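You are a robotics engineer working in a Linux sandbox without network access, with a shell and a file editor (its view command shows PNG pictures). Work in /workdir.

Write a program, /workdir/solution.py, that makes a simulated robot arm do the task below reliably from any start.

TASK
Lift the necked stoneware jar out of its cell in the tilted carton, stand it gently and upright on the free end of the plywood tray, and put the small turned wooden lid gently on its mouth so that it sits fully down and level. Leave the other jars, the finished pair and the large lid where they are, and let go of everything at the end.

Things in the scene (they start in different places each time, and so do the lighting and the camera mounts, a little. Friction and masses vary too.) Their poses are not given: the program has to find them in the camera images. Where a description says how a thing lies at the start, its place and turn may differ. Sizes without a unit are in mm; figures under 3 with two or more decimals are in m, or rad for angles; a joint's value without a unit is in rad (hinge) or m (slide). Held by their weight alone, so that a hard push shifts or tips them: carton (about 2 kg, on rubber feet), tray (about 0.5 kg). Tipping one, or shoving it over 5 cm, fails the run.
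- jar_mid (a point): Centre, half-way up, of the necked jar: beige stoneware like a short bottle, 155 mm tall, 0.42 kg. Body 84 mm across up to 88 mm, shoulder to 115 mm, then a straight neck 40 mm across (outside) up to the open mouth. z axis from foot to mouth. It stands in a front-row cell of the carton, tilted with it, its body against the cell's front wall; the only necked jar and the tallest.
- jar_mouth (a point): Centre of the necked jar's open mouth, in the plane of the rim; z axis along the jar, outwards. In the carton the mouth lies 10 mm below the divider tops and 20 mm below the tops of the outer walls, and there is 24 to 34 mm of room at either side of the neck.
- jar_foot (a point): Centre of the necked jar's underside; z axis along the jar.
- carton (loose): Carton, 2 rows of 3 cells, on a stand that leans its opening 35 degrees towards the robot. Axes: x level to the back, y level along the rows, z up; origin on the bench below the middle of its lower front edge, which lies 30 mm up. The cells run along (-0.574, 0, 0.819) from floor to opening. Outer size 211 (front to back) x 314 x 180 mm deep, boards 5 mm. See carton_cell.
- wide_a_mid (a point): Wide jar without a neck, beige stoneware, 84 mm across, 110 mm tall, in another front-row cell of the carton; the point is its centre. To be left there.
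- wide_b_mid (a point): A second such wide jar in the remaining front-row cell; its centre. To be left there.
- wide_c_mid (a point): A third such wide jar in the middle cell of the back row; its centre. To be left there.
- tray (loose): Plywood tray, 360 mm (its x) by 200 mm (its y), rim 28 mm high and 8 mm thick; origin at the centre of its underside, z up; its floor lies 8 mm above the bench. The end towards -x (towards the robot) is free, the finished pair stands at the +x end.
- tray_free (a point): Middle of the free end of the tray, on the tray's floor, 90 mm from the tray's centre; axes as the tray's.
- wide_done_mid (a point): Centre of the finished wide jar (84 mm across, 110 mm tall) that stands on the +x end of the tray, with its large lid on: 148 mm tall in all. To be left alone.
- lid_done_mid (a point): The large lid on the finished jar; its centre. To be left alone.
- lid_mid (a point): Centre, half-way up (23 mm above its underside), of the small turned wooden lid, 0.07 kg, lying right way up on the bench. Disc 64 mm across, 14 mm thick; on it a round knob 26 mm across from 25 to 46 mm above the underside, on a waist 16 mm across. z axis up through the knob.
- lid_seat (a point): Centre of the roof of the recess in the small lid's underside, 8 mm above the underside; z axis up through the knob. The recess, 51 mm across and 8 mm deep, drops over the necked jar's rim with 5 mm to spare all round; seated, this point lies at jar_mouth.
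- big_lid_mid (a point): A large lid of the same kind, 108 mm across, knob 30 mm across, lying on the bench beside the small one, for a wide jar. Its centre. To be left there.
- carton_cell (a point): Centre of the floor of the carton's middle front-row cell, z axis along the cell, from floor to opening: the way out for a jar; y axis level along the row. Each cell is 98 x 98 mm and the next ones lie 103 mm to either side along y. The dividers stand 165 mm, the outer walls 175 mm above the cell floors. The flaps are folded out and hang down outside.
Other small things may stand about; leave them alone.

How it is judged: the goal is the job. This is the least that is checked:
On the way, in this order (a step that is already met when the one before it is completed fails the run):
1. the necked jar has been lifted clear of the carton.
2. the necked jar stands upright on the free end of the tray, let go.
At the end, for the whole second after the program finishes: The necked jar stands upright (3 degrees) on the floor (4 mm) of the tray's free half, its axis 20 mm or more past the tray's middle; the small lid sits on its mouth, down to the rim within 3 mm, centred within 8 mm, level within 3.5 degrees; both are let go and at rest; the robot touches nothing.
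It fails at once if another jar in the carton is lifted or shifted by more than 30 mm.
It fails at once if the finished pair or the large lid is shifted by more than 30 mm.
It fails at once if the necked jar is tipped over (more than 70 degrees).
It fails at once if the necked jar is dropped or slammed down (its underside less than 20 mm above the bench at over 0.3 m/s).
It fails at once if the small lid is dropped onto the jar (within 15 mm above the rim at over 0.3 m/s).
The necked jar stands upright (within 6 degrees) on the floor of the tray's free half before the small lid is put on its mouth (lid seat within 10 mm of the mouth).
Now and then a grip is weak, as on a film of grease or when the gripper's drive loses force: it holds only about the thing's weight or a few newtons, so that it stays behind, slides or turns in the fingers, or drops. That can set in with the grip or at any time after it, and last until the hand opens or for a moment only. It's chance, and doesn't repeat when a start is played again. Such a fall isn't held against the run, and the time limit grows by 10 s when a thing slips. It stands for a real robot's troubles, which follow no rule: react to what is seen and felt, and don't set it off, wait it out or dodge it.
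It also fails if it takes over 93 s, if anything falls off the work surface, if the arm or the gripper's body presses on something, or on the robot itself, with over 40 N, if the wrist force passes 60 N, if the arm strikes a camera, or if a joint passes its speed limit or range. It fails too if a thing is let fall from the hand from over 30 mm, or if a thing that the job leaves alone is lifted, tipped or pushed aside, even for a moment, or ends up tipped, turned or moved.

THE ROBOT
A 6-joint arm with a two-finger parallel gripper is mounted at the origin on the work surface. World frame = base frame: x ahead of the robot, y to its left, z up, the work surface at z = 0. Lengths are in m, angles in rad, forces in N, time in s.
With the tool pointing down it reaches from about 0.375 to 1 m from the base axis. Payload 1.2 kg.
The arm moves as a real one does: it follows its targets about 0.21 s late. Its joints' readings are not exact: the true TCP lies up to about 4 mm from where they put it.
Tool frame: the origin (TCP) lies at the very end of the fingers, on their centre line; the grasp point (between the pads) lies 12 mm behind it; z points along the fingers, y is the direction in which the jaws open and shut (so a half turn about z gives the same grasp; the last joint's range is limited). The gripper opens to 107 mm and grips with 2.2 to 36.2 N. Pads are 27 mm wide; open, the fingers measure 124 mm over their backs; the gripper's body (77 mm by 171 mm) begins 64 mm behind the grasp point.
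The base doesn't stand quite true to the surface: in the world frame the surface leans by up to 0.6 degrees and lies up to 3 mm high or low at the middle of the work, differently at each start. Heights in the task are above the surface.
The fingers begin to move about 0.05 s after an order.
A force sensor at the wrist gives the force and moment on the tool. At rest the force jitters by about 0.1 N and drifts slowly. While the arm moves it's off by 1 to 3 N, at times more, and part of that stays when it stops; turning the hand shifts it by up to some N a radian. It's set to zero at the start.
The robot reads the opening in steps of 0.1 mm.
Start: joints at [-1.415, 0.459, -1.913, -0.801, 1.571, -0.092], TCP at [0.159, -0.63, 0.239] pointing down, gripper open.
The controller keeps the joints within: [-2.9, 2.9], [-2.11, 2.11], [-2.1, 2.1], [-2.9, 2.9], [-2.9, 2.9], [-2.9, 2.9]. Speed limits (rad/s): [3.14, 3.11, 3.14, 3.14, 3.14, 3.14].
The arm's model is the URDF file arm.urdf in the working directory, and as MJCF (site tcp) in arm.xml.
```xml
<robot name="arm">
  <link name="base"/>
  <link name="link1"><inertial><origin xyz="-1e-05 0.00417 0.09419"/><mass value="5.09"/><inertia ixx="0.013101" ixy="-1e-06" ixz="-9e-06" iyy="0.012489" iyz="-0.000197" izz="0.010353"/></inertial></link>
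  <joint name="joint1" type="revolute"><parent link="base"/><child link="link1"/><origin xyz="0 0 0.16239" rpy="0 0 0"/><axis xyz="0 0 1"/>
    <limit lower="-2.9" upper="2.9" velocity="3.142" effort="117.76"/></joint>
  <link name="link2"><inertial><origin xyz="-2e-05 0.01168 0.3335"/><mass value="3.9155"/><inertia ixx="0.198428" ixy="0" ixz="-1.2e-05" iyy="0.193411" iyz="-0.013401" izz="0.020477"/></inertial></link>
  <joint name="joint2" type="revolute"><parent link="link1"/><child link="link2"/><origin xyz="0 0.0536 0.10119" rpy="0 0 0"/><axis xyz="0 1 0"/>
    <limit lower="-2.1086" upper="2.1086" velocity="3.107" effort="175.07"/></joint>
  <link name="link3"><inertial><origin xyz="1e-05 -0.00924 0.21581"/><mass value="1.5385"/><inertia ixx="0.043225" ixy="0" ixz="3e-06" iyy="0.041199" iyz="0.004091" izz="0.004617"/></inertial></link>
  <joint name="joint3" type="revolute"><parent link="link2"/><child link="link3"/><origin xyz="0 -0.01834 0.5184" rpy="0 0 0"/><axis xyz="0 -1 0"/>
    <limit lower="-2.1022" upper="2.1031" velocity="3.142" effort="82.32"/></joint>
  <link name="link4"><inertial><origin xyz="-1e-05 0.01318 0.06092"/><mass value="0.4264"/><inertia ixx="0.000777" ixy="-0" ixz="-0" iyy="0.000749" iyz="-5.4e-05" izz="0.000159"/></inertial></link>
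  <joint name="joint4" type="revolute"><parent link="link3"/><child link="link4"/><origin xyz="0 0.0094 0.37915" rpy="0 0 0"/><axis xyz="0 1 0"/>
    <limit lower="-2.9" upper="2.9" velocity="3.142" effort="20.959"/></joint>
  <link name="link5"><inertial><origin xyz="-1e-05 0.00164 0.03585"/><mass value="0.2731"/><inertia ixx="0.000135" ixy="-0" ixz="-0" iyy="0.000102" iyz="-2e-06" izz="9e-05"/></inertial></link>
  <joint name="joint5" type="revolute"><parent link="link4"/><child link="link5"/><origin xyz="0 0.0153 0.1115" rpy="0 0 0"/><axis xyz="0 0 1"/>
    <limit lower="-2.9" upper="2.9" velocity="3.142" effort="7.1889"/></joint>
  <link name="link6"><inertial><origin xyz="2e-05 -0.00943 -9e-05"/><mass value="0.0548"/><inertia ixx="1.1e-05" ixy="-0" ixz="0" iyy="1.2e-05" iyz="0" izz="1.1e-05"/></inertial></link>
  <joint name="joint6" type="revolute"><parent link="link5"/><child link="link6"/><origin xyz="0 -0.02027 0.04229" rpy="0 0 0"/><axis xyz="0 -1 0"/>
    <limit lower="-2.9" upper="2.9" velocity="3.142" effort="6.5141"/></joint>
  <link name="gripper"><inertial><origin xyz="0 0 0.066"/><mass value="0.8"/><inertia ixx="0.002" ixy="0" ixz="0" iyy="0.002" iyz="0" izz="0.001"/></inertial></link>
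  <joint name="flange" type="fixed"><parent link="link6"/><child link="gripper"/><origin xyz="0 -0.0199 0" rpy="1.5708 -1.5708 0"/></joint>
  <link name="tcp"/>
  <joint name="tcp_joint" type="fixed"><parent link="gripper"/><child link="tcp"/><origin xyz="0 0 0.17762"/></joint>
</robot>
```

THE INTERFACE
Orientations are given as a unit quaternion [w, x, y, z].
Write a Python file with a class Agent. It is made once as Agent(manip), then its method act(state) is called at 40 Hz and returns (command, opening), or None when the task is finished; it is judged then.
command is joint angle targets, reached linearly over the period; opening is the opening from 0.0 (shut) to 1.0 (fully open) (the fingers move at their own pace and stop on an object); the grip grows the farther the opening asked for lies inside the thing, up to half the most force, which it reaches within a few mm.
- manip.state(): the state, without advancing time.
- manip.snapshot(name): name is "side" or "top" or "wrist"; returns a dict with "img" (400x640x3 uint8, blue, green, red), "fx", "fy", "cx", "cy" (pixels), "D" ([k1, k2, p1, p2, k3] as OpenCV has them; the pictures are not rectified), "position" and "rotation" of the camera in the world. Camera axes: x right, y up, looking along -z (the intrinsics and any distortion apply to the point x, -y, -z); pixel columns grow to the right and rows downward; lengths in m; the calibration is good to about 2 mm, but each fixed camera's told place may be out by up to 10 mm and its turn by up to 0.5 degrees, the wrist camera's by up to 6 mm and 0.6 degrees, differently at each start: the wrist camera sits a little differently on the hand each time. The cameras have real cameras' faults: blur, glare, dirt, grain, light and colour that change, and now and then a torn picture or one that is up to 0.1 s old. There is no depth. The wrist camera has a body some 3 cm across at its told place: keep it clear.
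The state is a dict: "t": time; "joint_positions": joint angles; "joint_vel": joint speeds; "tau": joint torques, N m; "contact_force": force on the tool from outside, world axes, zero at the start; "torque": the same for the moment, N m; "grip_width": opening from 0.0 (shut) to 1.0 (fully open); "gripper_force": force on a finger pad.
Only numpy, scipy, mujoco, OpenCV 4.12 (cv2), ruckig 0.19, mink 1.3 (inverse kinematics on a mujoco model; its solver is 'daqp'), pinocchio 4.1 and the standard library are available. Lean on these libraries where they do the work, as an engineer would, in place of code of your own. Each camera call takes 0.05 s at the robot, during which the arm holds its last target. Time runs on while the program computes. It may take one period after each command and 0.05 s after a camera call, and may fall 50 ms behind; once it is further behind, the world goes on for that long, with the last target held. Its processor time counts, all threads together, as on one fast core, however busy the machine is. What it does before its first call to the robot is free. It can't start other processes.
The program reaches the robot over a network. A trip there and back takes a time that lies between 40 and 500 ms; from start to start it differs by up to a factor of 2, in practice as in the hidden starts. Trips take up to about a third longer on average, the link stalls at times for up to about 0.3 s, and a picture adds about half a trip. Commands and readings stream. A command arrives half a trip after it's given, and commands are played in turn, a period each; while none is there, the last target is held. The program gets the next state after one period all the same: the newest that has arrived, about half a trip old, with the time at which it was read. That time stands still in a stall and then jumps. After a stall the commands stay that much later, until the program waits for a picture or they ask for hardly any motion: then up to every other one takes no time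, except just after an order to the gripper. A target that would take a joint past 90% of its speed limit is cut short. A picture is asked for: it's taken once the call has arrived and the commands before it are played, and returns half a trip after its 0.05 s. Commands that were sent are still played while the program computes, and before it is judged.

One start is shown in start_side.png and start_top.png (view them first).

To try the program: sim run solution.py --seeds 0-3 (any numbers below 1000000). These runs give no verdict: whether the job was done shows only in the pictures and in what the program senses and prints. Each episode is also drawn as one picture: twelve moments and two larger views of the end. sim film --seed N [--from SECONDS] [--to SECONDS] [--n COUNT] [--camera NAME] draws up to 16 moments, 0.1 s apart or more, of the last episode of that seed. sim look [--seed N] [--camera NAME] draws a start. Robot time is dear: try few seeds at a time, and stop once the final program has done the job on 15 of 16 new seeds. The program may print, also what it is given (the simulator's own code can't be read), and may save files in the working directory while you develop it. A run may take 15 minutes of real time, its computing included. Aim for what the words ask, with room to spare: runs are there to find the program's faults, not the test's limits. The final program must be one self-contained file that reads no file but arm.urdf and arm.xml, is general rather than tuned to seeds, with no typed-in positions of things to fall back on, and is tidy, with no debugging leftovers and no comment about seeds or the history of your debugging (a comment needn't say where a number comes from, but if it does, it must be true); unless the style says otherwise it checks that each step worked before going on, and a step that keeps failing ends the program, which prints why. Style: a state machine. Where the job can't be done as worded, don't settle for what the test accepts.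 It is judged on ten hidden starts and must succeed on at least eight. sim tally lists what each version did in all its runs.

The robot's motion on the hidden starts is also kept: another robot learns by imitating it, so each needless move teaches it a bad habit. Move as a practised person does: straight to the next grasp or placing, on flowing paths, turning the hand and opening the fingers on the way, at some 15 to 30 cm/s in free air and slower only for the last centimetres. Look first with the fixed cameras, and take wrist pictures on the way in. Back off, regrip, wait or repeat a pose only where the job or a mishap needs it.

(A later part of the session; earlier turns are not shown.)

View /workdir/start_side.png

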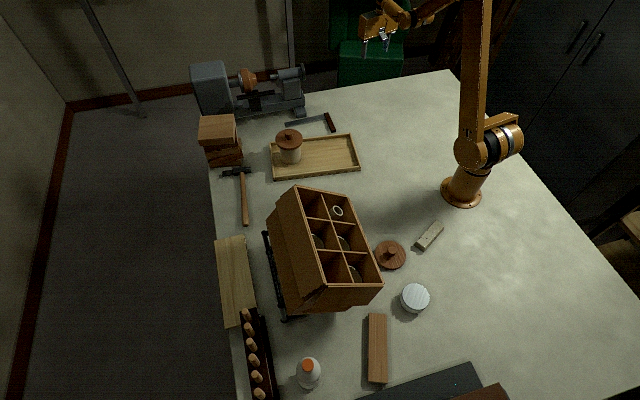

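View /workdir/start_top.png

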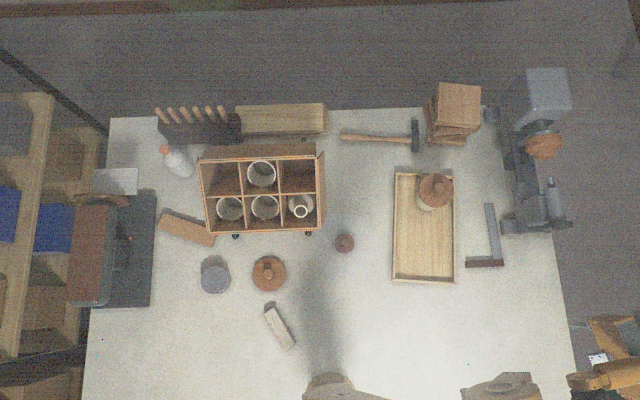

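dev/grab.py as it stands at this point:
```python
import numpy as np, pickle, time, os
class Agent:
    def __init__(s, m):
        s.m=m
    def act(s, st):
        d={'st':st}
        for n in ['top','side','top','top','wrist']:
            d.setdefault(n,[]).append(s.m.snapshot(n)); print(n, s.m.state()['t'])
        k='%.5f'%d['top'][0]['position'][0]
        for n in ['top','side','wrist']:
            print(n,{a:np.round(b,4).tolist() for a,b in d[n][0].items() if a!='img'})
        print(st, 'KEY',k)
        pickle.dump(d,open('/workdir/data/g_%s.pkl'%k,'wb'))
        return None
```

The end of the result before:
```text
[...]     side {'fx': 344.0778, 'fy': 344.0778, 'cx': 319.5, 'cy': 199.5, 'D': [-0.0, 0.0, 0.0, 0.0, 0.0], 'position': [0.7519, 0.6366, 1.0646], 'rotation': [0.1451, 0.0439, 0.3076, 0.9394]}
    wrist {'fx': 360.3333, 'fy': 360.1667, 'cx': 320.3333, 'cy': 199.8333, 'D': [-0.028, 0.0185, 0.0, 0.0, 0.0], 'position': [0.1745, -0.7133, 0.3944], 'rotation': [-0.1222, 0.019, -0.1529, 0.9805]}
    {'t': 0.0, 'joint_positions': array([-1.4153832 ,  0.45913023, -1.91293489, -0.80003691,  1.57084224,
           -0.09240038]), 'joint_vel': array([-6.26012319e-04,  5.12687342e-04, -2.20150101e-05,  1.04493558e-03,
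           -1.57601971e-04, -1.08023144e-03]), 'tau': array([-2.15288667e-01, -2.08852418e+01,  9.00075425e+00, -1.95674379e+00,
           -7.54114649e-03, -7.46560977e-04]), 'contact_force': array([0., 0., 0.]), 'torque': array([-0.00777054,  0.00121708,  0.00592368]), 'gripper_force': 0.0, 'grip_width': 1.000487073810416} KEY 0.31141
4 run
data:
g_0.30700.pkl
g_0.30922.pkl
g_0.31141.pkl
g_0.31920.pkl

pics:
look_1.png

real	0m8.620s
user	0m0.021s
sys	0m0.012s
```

```bash
cd /workdir; for s in 4 5 6 7 8 9 10 11 12 13 14 15; do sim look --seed $s --camera top >/dev/null; done; ls pics; cat > dev/m.py <<'E'
import cv2,glob,pickle,numpy as np
ims=[cv2.resize(pickle.load(open(f,'rb'))['top'][0]['img'][110:370,130:530],None,fx=2.4,fy=2.4,interpolation=cv2.INTER_CUBIC) for f in sorted(glob.glob('data/g_*'))]
cv2.imwrite('pics/a.png',np.vstack([np.hstack(ims[:2]),np.hstack(ims[2:4])]))
fs=[f for f in sorted(glob.glob('pics/look_*')) if f!='pics/look_1.png']
ims=[cv2.resize(cv2.imread(f)[90:380,110:540],None,fx=1.5,fy=1.5,interpolation=cv2.INTER_CUBIC) for f in fs]
cv2.imwrite('pics/b.png',np.vstack([np.hstack(ims[i:i+3]) for i in range(0,12,3)]))
cv2.imwrite('pics/c.png',np.hstack([pickle.load(open(f,'rb'))['wrist'][0]['img'] for f in sorted(glob.glob('data/g_*'))[:2]]))
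E
python3 dev/m.py
```

View /workdir/pics/a.png

View /workdir/pics/b.png

View /workdir/pics/c.png

```text
look_1.png
look_10.png
look_11.png
look_12.png
look_13.png
look_2.png
look_3.png
look_4.png
look_5.png
look_6.png
look_7.png
look_8.png
look_9.png
```

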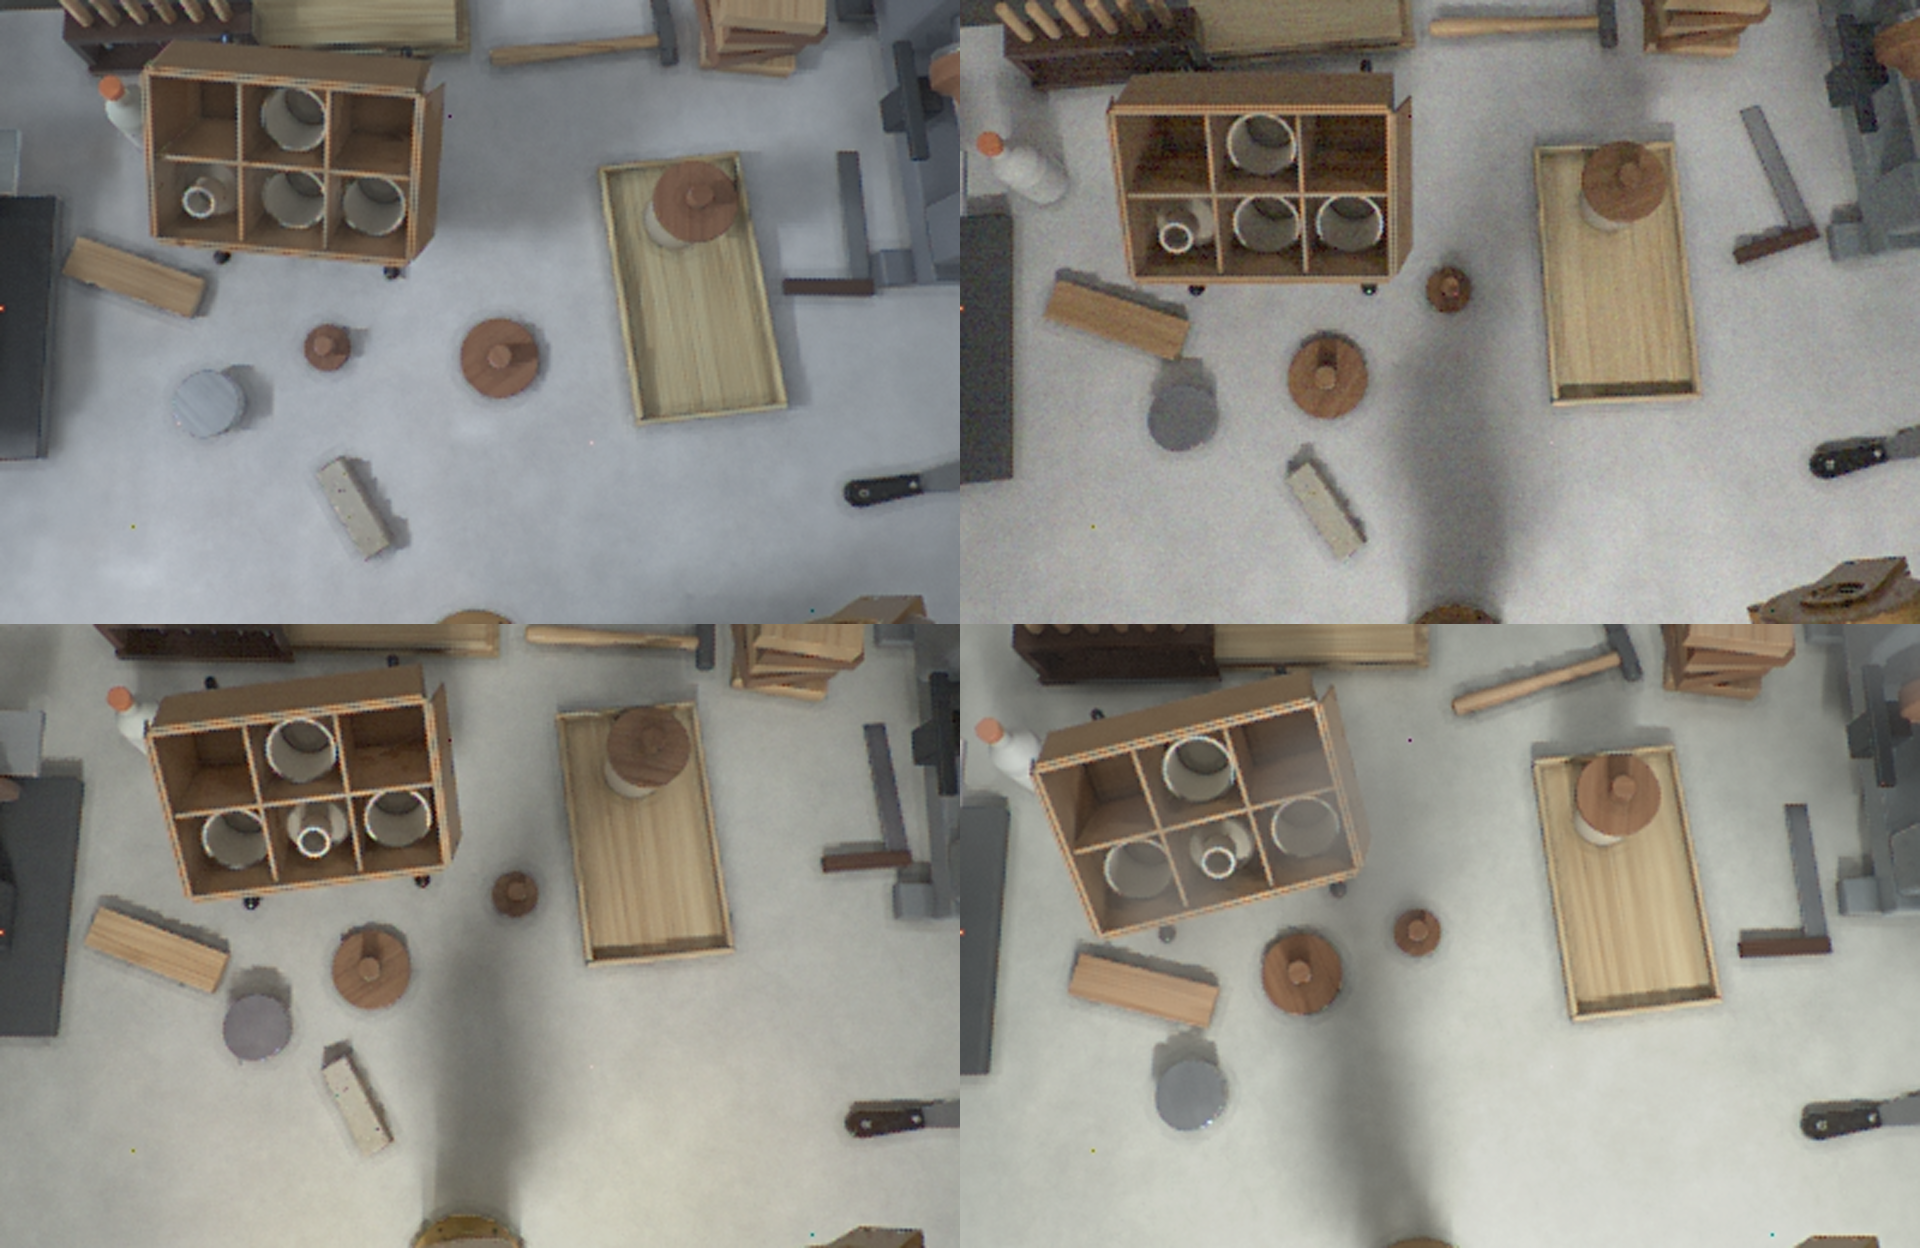

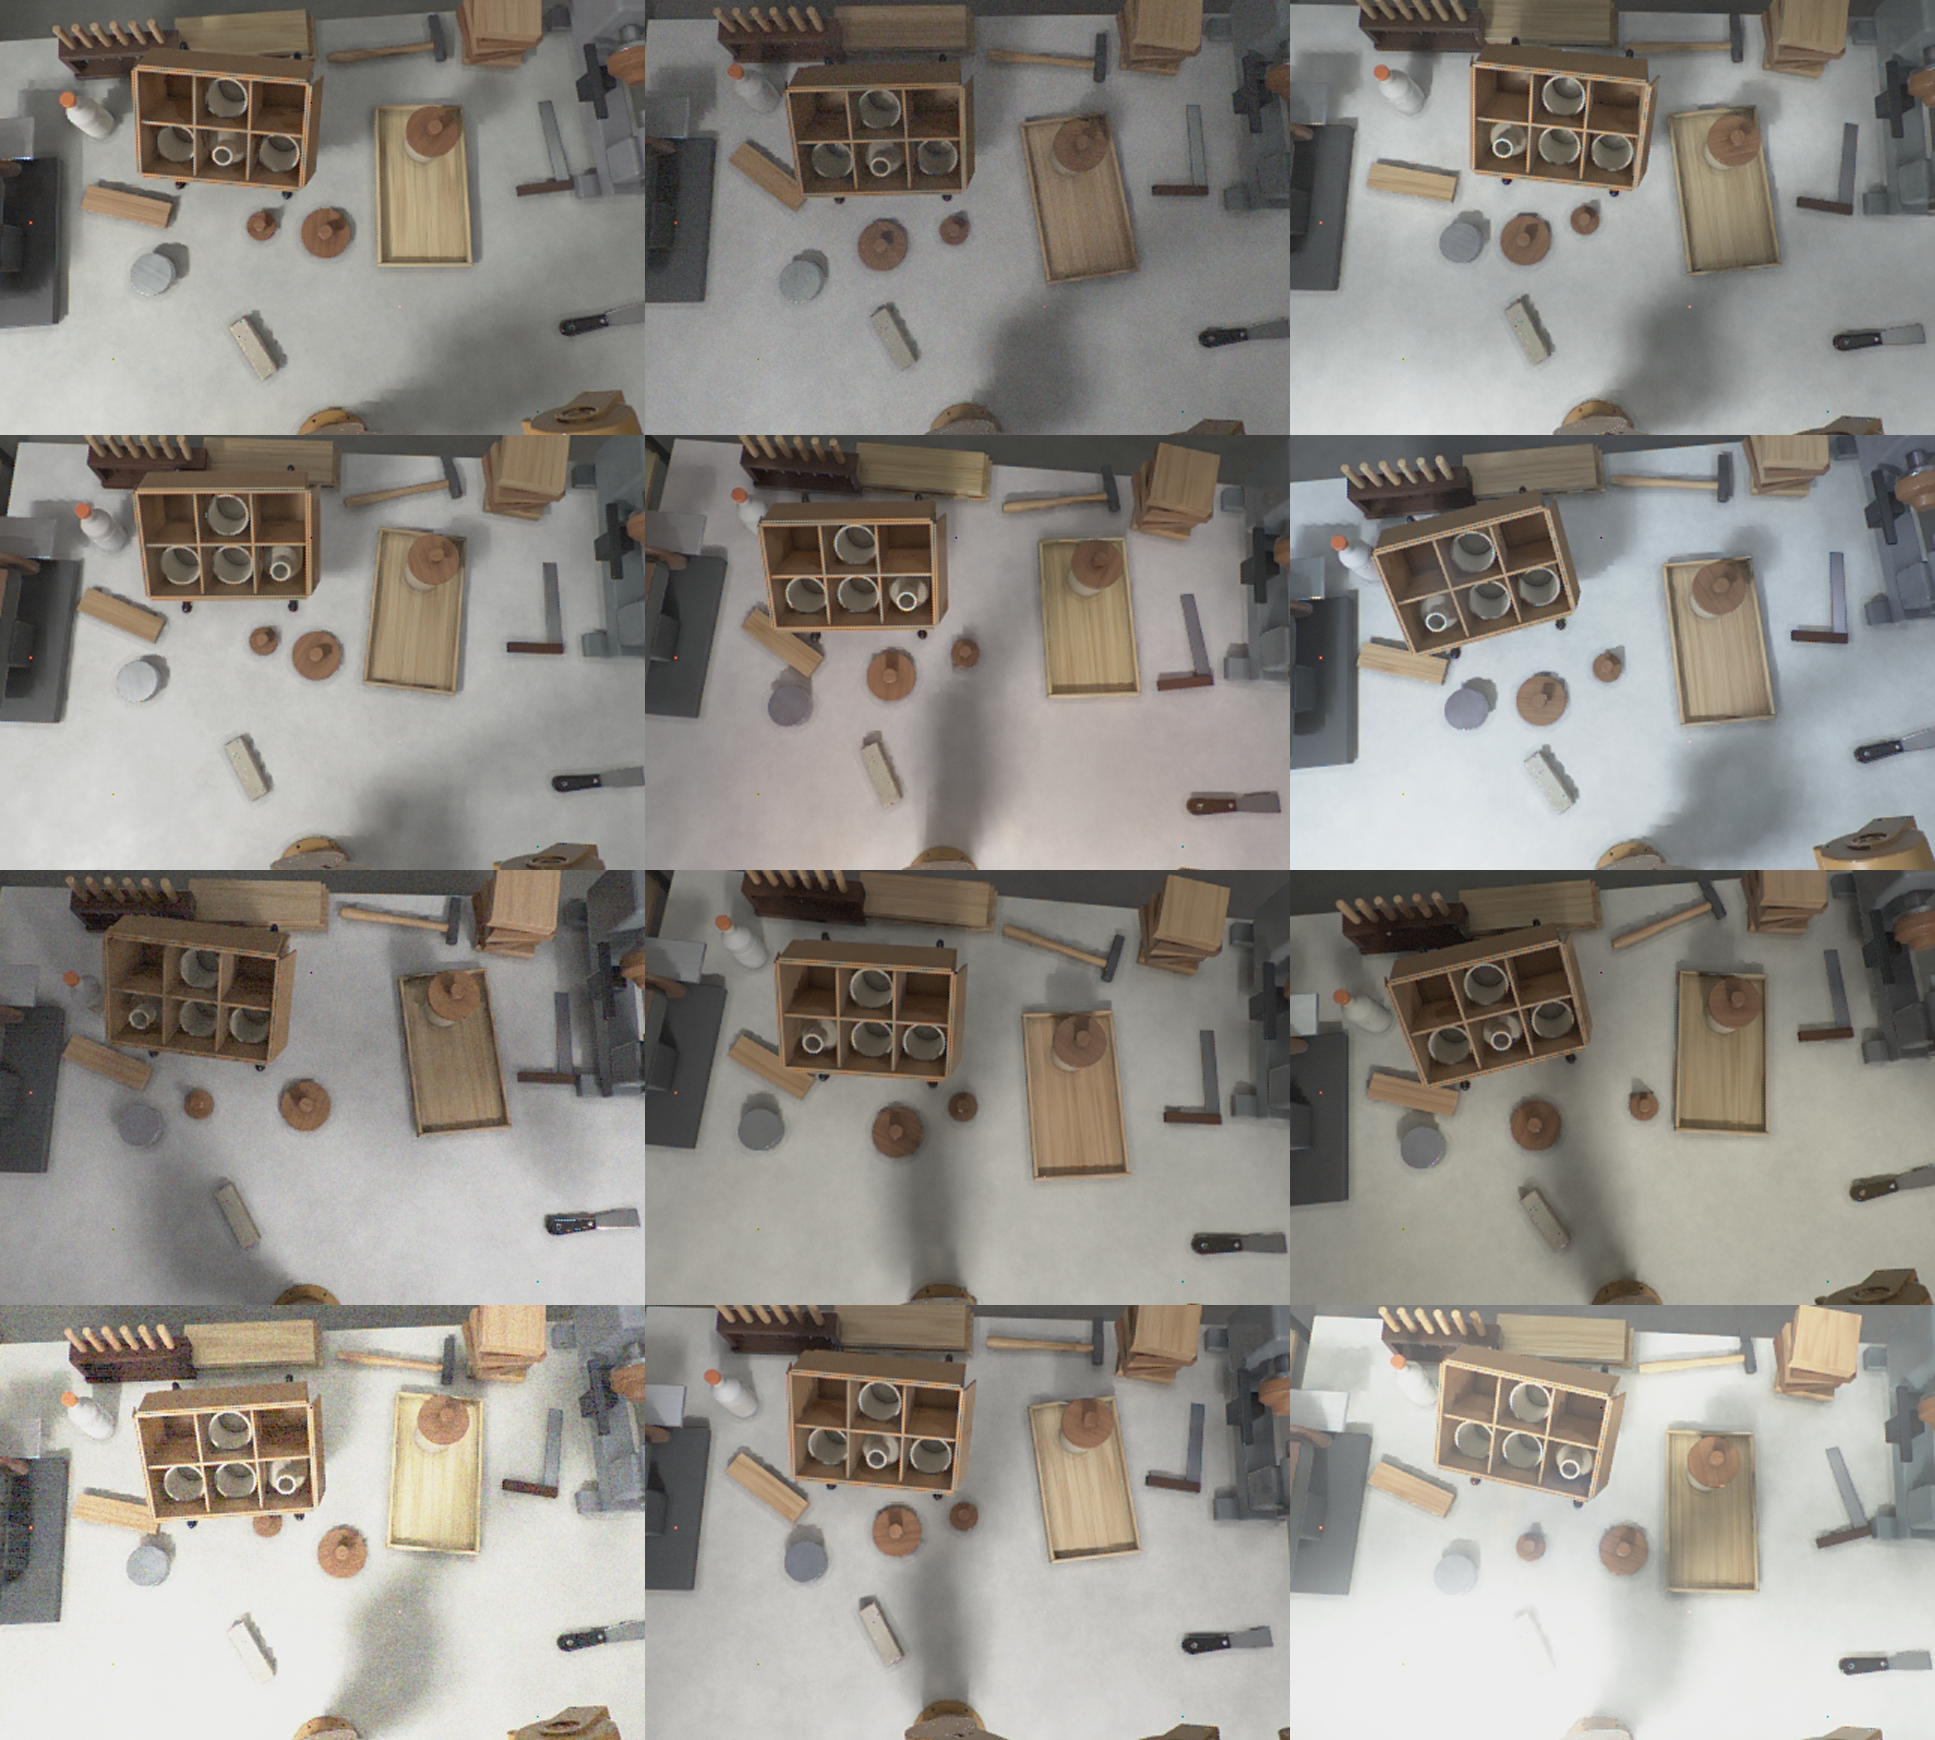

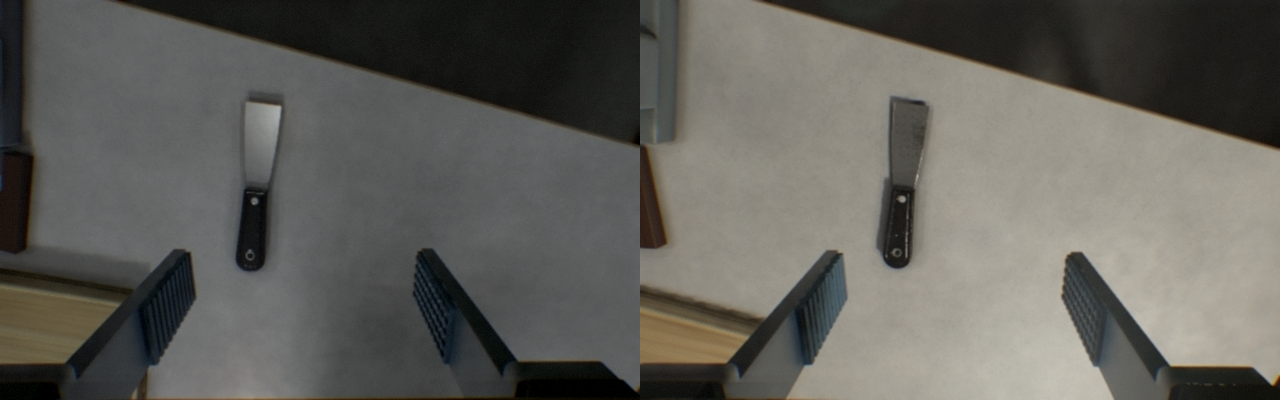

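```bash
cd /workdir; sim run dev/grab.py --seeds 4-15 | grep -oE "^seed [0-9]+|KEY .*|wrist [0-9.]+$" | paste - - - | tee data/keys.txt
while read a s w t k key; do mv data/g_$key.pkl data/s$s.pkl; done < data/keys.txt
mv data/g_0.31920.pkl data/s0.pkl; mv data/g_0.30700.pkl data/s1.pkl; mv data/g_0.30922.pkl data/s2.pkl; mv data/g_0.31141.pkl data/s3.pkl
cat > dev/k.py <<'E'
import mujoco,numpy as np,pickle,cv2
from scipy.spatial.transform import Rotation as Rot
from scipy.optimize import least_squares
np.set_printoptions(precision=4,suppress=True,linewidth=150)
m=mujoco.MjModel.from_xml_path('arm.xml');d=mujoco.MjData(m)
def fk(q):
    d.qpos[:]=q;mujoco.mj_kinematics(m,d);return d.site_xpos[0].copy(),d.site_xmat[0].reshape(3,3).copy()
for s in range(4):
    D=pickle.load(open(f'data/s{s}.pkl','rb'));p,R=fk(D['st']['joint_positions']);w=D['wrist'][0]
    print(R.T@(w['position']-p),(R.T@Rot.from_quat(w['rotation'],scalar_first=True).as_matrix()).ravel())
print(R)
lim=np.array([2.9,2.11,2.1,2.9,2.9,2.9])
def sols(p,tilt,spin):
    R=Rot.from_euler('y',-tilt,degrees=True).as_matrix()@np.diag([1,-1,-1.])@Rot.from_euler('z',spin,degrees=True).as_matrix()
    out=[];rng=np.random.default_rng(0)
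    for i in range(40):
        r=least_squares(lambda q:np.r_[fk(q)[0]-p,Rot.from_matrix(fk(q)[1]@R.T).as_rotvec()],rng.uniform(-lim,lim),bounds=(-lim,lim))
        if r.cost<1e-9 and r.x[2]<0 and abs(r.x[0])<1.5 and not any(np.allclose(r.x,o,atol=.01) for o in out): out.append(r.x)
    print(p,tilt,spin,out)
sols([.54,.1,.16],35,0);sols([.54,.1,.16],35,90);sols([.42,.1,.33],35,90);sols([.40,.1,.33],15,90);sols([.38,.0,.25],0,90);sols([.43,-.3,.135],0,90);sols([.43,-.3,.23],0,0);sols([.45,0,.025],0,0);sols([.5,.1,.025],30,0)
ims=[pickle.load(open(f'data/s{s}.pkl','rb')) for s in range(16)]
cv2.imwrite('pics/a.png',np.vstack([np.hstack([x['wrist'][0]['img'][200:] for x in ims[i:i+3]]) for i in range(0,15,3)]))
cv2.imwrite('pics/b.png',np.vstack([np.hstack([cv2.resize(x['side'][0]['img'][100:340,220:460],None,fx=2.6,fy=2.6,interpolation=cv2.INTER_CUBIC) for x in ims[i:i+3]]) for i in (7,10)]))
E
python3 dev/k.py
```

View /workdir/pics/a.png

View /workdir/pics/b.png

```text
seed 4	wrist 0.7	KEY 0.30585
seed 5	wrist 0.6417	KEY 0.30879
seed 6	wrist 0.5833	KEY 0.34294
seed 7	wrist 0.7167	KEY 0.28647
seed 8	wrist 0.5833	KEY 0.33486
seed 9	wrist 0.725	KEY 0.32004
seed 10	wrist 0.575	KEY 0.34439
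seed 11	wrist 0.675	KEY 0.29844
seed 12	wrist 0.625	KEY 0.30783
seed 13	wrist 0.7417	KEY 0.34024
seed 14	wrist 0.725	KEY 0.32335
seed 15	wrist 0.6583	KEY 0.30595
[ 0.0843  0.0058 -0.1565] [ 0.0001  0.9529  0.3034  1.     -0.0001 -0.0001 -0.      0.3034 -0.9529]
[ 0.0843  0.0058 -0.1566] [ 0.0001  0.9529  0.3034  1.     -0.0001 -0.0001 -0.0001  0.3034 -0.9529]
[ 0.0843  0.0058 -0.1565] [ 0.0001  0.9529  0.3034  1.     -0.0001 -0.0001 -0.      0.3034 -0.9529]
[ 0.0843  0.0058 -0.1566] [ 0.0001  0.9529  0.3033  1.     -0.0001 -0.0001 -0.0001  0.3033 -0.9529]
[[ 0.2453 -0.9695 -0.0001]
 [-0.9695 -0.2453  0.0012]
 [-0.0012 -0.0002 -1.    ]]
[0.54, 0.1, 0.16] 35 0 []
[0.54, 0.1, 0.16] 35 90 [array([ 0.0955,  0.5793, -1.788 ,  1.7364, -1.5161, -1.4925])]
[0.42, 0.1, 0.33] 35 90 [array([ 0.1331,  0.1876, -1.8683,  2.0498, -1.4946, -1.4616])]
[0.4, 0.1, 0.33] 15 90 [array([ 0.1149,  0.3242, -1.7265,  2.4015, -1.5411, -1.4598])]
[0.38, 0.0, 0.25] 0 90 [array([-0.1585,  0.4942, -1.8042,  2.414 , -1.5708, -1.7293])]
[0.43, -0.3, 0.135] 0 90 [array([-0.7238,  0.854 , -1.4416,  2.4168, -1.5708, -2.2946])]
[0.43, -0.3, 0.23] 0 0 [array([-0.7238,  0.7436, -1.3747,  2.5941, -1.5708,  2.4178])]
[0.45, 0, 0.025] 0 0 []
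[0.5, 0.1, 0.025] 30 0 []
```

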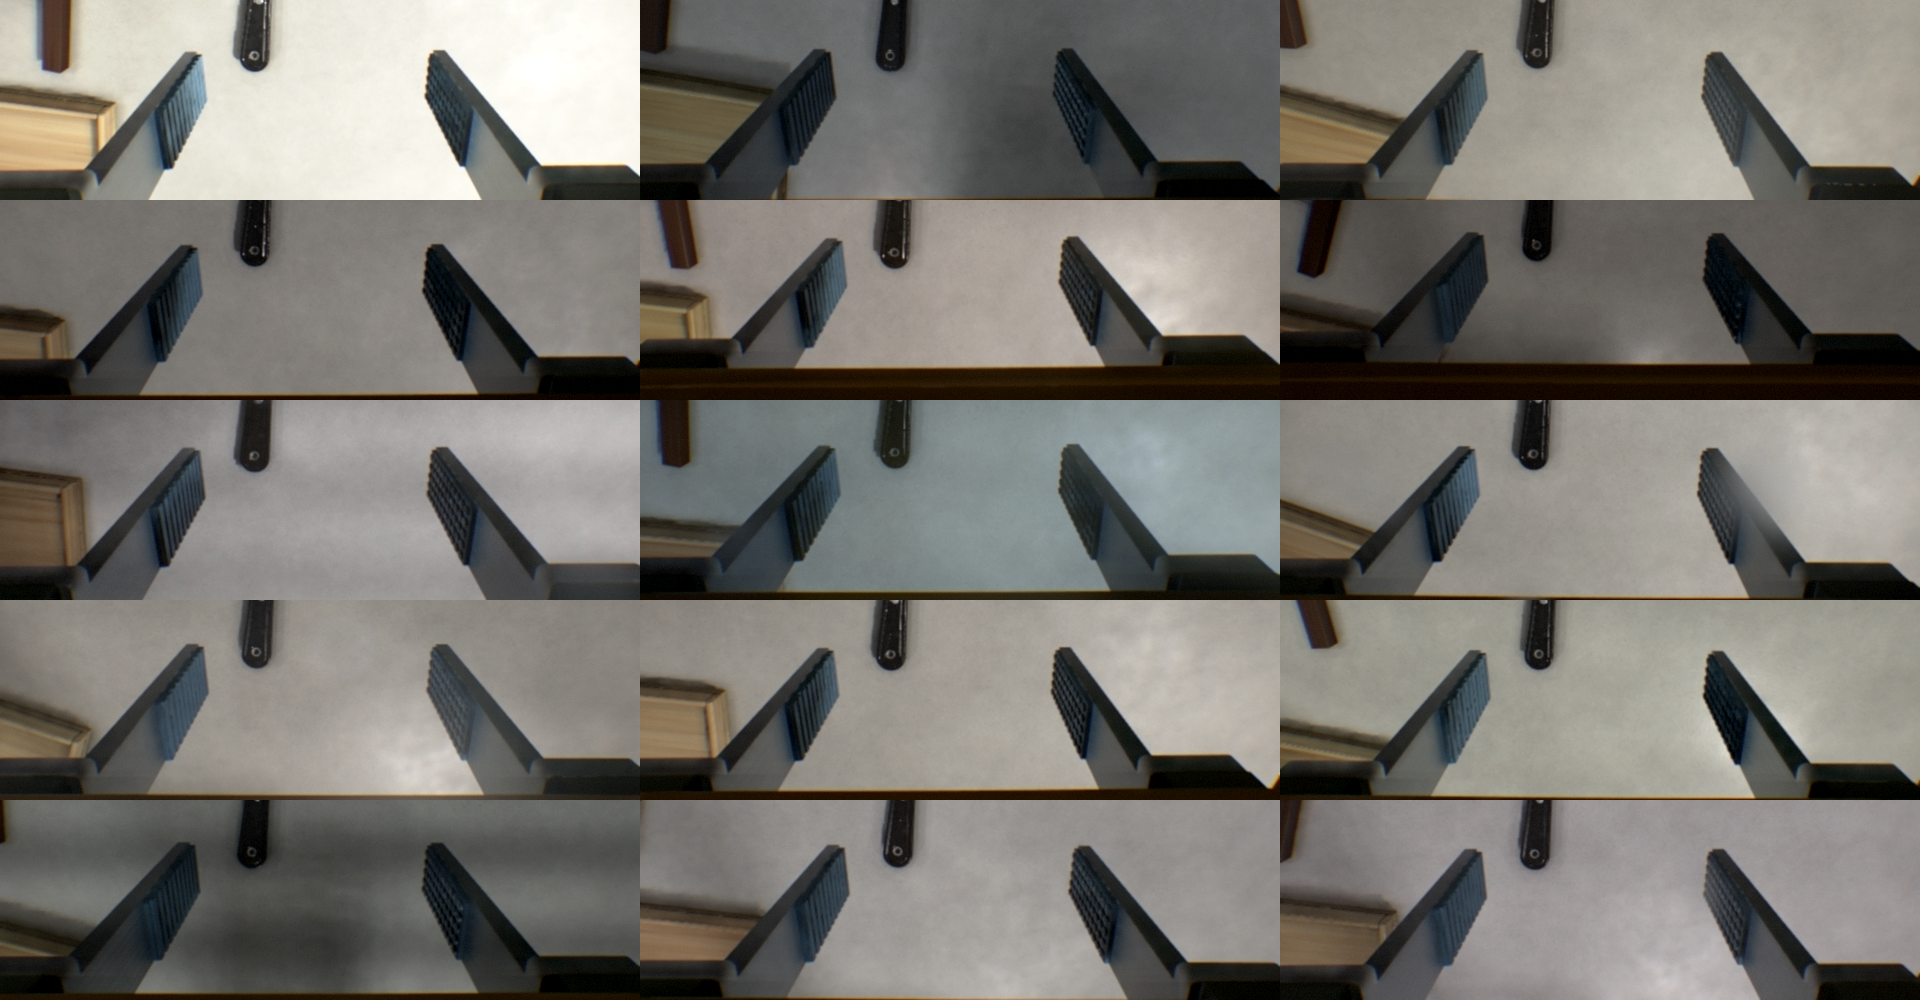

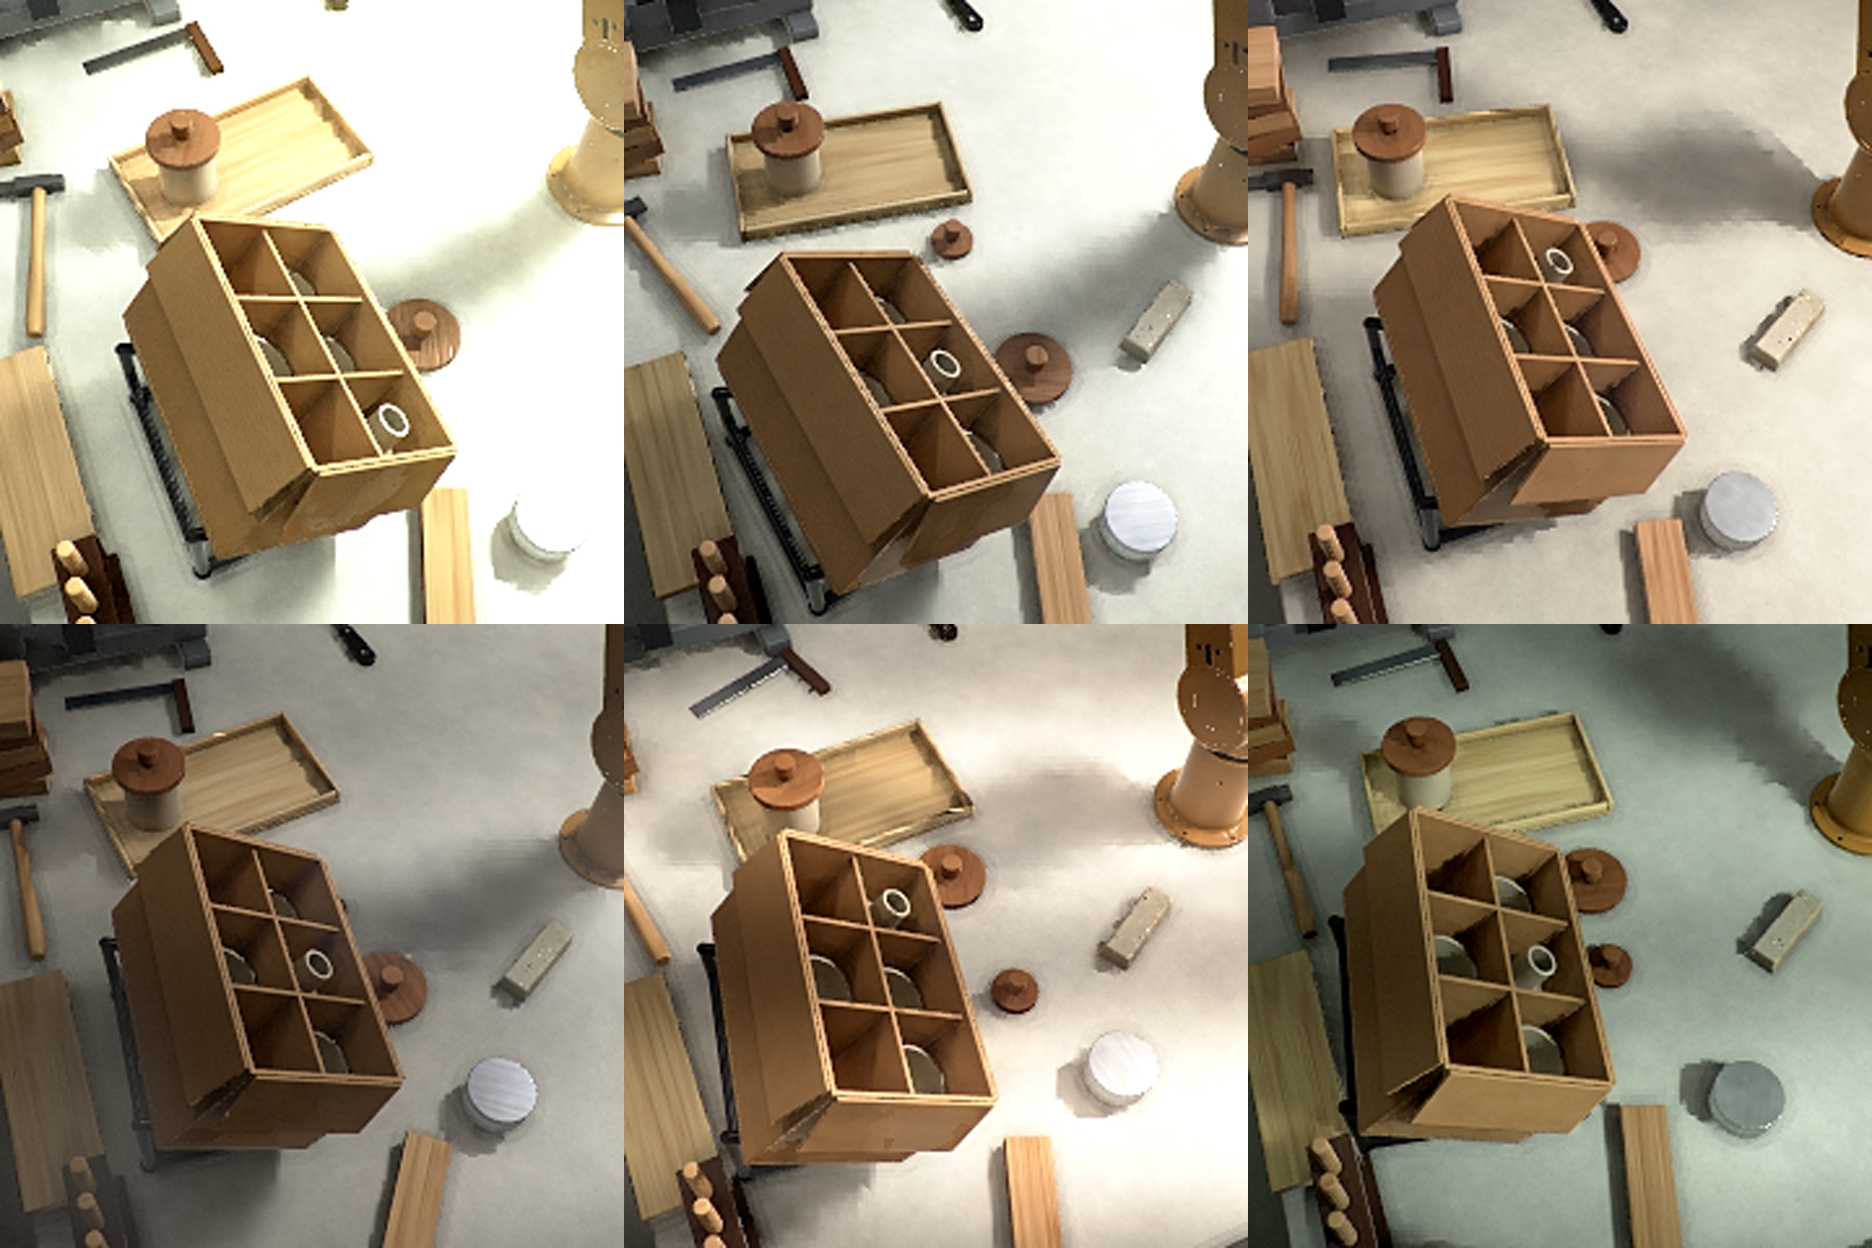

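```bash
cd /workdir; cat > dev/f.py <<'E'
import numpy as np,pickle,cv2
Rc=np.array([[0,.9529,.3034],[1,0,0],[0,.3034,-.9529]])@np.diag([1,-1,-1]);pc=np.array([.0843,.0058,-.1565])
out=[]
for s in (2,8):
    w=pickle.load(open(f'data/s{s}.pkl','rb'))['wrist'][0]
    K=np.array([[w['fx'],0,w['cx']],[0,w['fy'],w['cy']],[0,0,1]])
    im=cv2.resize(w['img'][230:,20:620],None,fx=3.3,fy=3.3,interpolation=cv2.INTER_CUBIC)
    im=(255*(im/255.)**.7).astype(np.uint8)
    for sg in (-1,1):
      for x in(-.0135,.0135):
        for y in (.0535,.062):
          for z in np.arange(0,-.081,-.01):
            u=cv2.projectPoints(((np.array([[x,sg*y,z]])-pc)@Rc),np.zeros(3),np.zeros(3),K,np.array(w['D']))[0].ravel()
            cv2.circle(im,tuple(((u-[20,230]+.5)*3.3).astype(int)),2,(0,0,255) if y>.06 else (0,255,0),-1)
    out.append(im)
cv2.imwrite('pics/a.png',np.vstack(out))
E
python3 dev/f.py
```

View /workdir/pics/a.png

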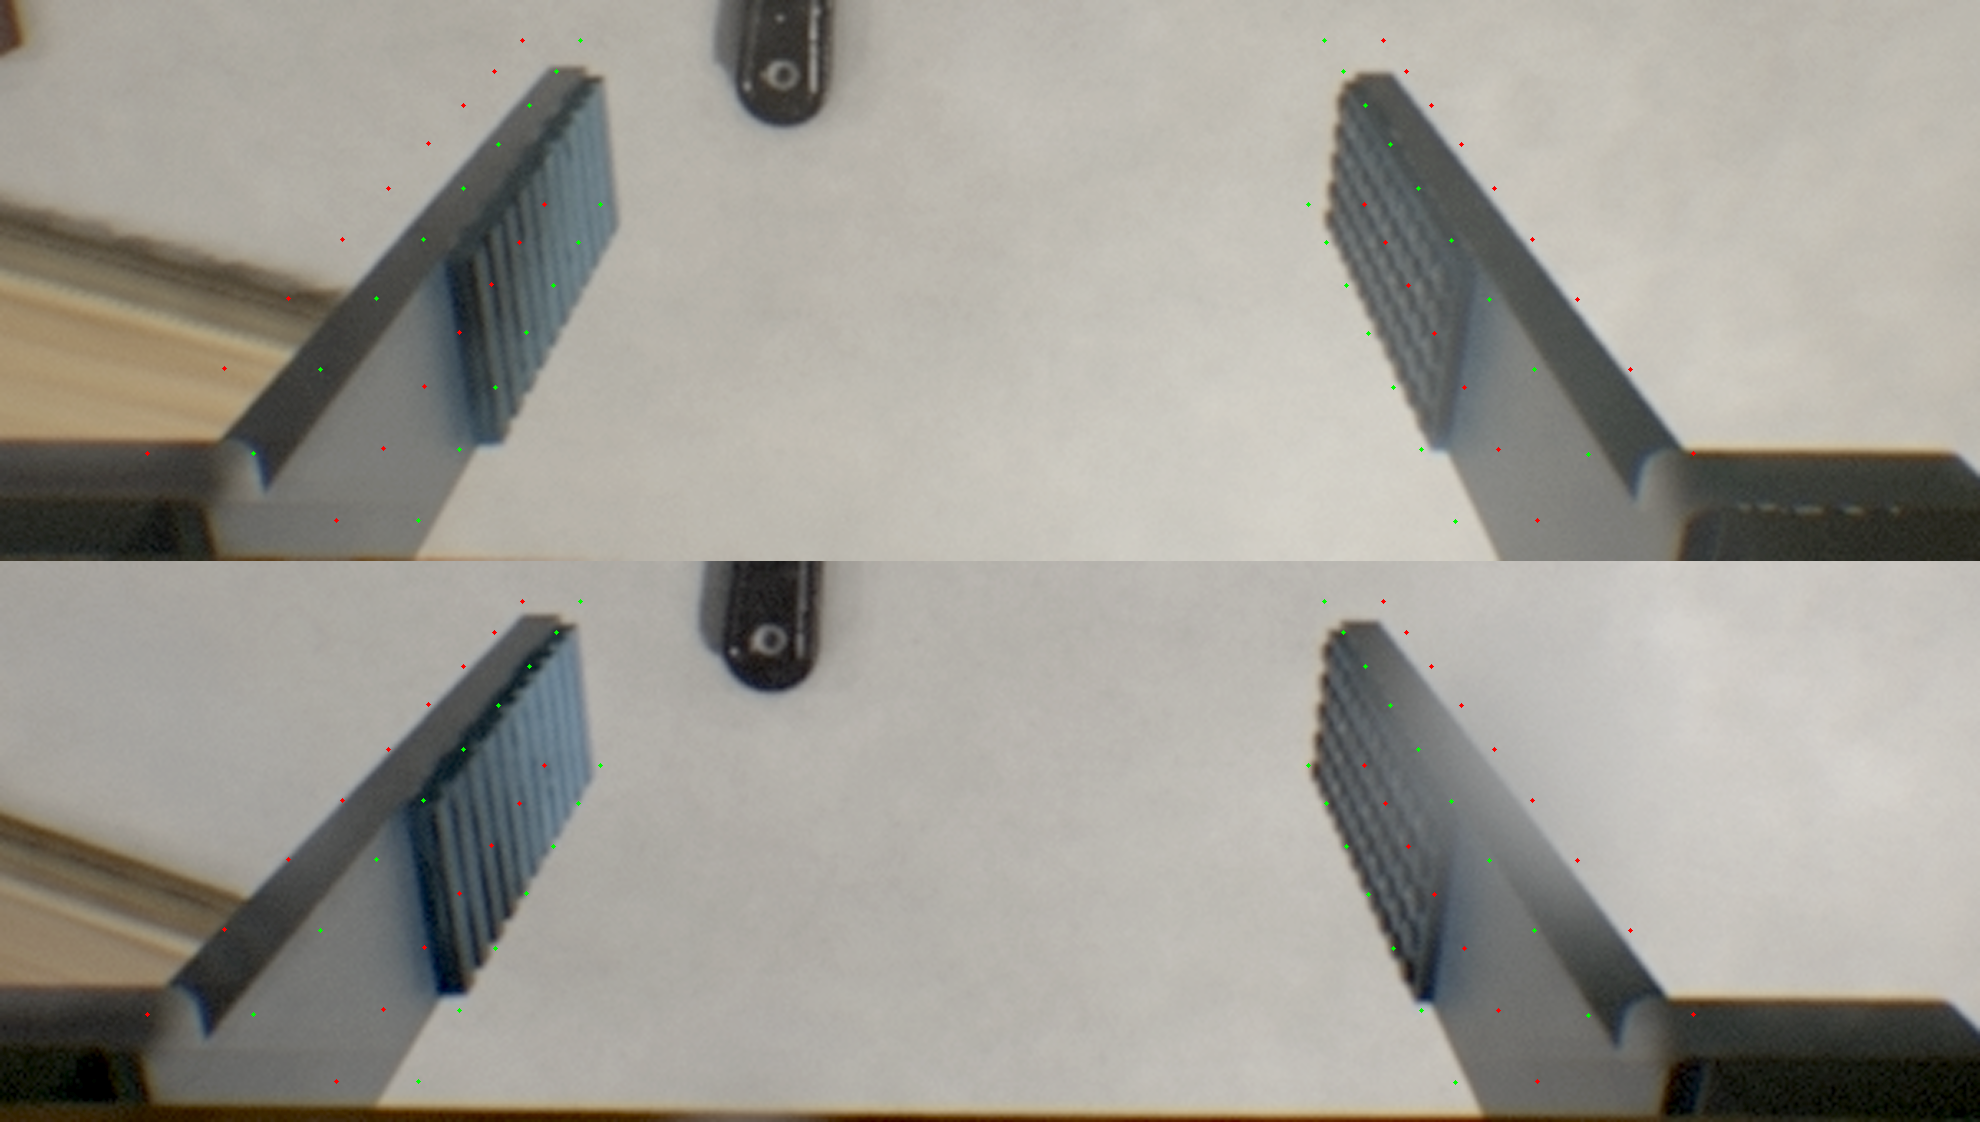

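```bash
cd /workdir; cat > dev/f2.py <<'E'
import numpy as np,pickle,cv2
from scipy.optimize import least_squares
from scipy.spatial.transform import Rotation as Rot
np.set_printoptions(precision=2,suppress=True,linewidth=150)
Rc=np.array([[0,.9529,.3034],[1,0,0],[0,.3034,-.9529]])@np.diag([1,-1,-1]);pc=np.array([.0843,.0058,-.1565])
w=pickle.load(open(f'data/s2.pkl','rb'))['wrist'][0]
K=np.array([[w['fx'],0,w['cx']],[0,w['fy'],w['cy']],[0,0,1]])
# pad tip front, pad tip far, pad heel far, plate tip outer, plate tip inner, plate root outer, plate far at heel
A=np.array([[(604,77),(620,225),(502,443),(551,67),(585,68),(222,440),(478,446)],[(1340,83),(1326,228),(1432,450),(1393,73),(1358,73),(1686,451),(1450,453)]],float)
B=np.array([[(577,625),(594,774),(466,994),(524,615),(559,616),(170,986),(440,997)],[(1326,631),(1311,777),(1415,1001),(1380,622),(1344,622),(1668,998),(1433,1004)]],float)-[0,561]
obs=[(a+.5)/3.3-.5+[20,230] for a in (A,B)]
def pts(x):
    return np.vstack([[x[0],53.5,0],[-x[0],53.5,0],x[1:16].reshape(5,3)])/1000
def res(x):
    P=pts(x);P=np.vstack([P*[1,-1,1],P]);r=[]
    for o,c in zip(obs,x[16:].reshape(2,6)):
        u=cv2.projectPoints((P-pc-c[:3]/1000)@Rot.from_rotvec(c[3:],degrees=True).as_matrix()@Rc,np.zeros(3),np.zeros(3),K,np.array(w['D']))[0].reshape(2,-1,2)
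        r+=[(u-o).ravel()/.5,c[3:]/.3]
    return np.concatenate(r)
x0=np.r_[12,-13,53,-40,13,60,0,13,55,0,14,62,-60,-13,56,-40,np.zeros(12)]
r=least_squares(res,x0);print(pts(r.x)*1000,r.x[16:].reshape(2,6),r.fun)
E
python3 dev/f2.py
```

```text
[[ 12.18  53.5    0.  ]
 [-12.18  53.5    0.  ]
 [-17.38  56.51 -39.67]
 [ 13.42  61.27   0.61]
 [ 14.1   55.62  -0.97]
 [ 15.21  61.69 -75.32]
 [ -9.46  54.46 -48.86]] [[ 4.81 -2.36  0.53  0.28 -0.02 -0.22]
 [ 1.79  0.19  2.12  0.2   0.03 -0.33]] [-0.27  0.57 -0.42 -0.93 -1.02 -0.05  0.02  0.57  0.28  0.43  0.83  0.17 -0.59  0.11  0.59 -0.44 -0.25 -0.01 -0.26 -0.27  0.59 -0.08  0.51  0.15
 -0.21 -0.27  0.11  0.09  0.95 -0.07 -0.75  0.3   0.2   0.13 -0.22  0.64  0.06  0.15  0.1  -0.03 -0.1  -0.56  0.29  0.44 -0.31 -0.25 -0.3  -0.36
  1.11 -0.11  0.25 -0.41 -0.58 -0.25 -0.46  0.46 -0.19 -0.25  0.11  0.66  0.11 -1.09]
```

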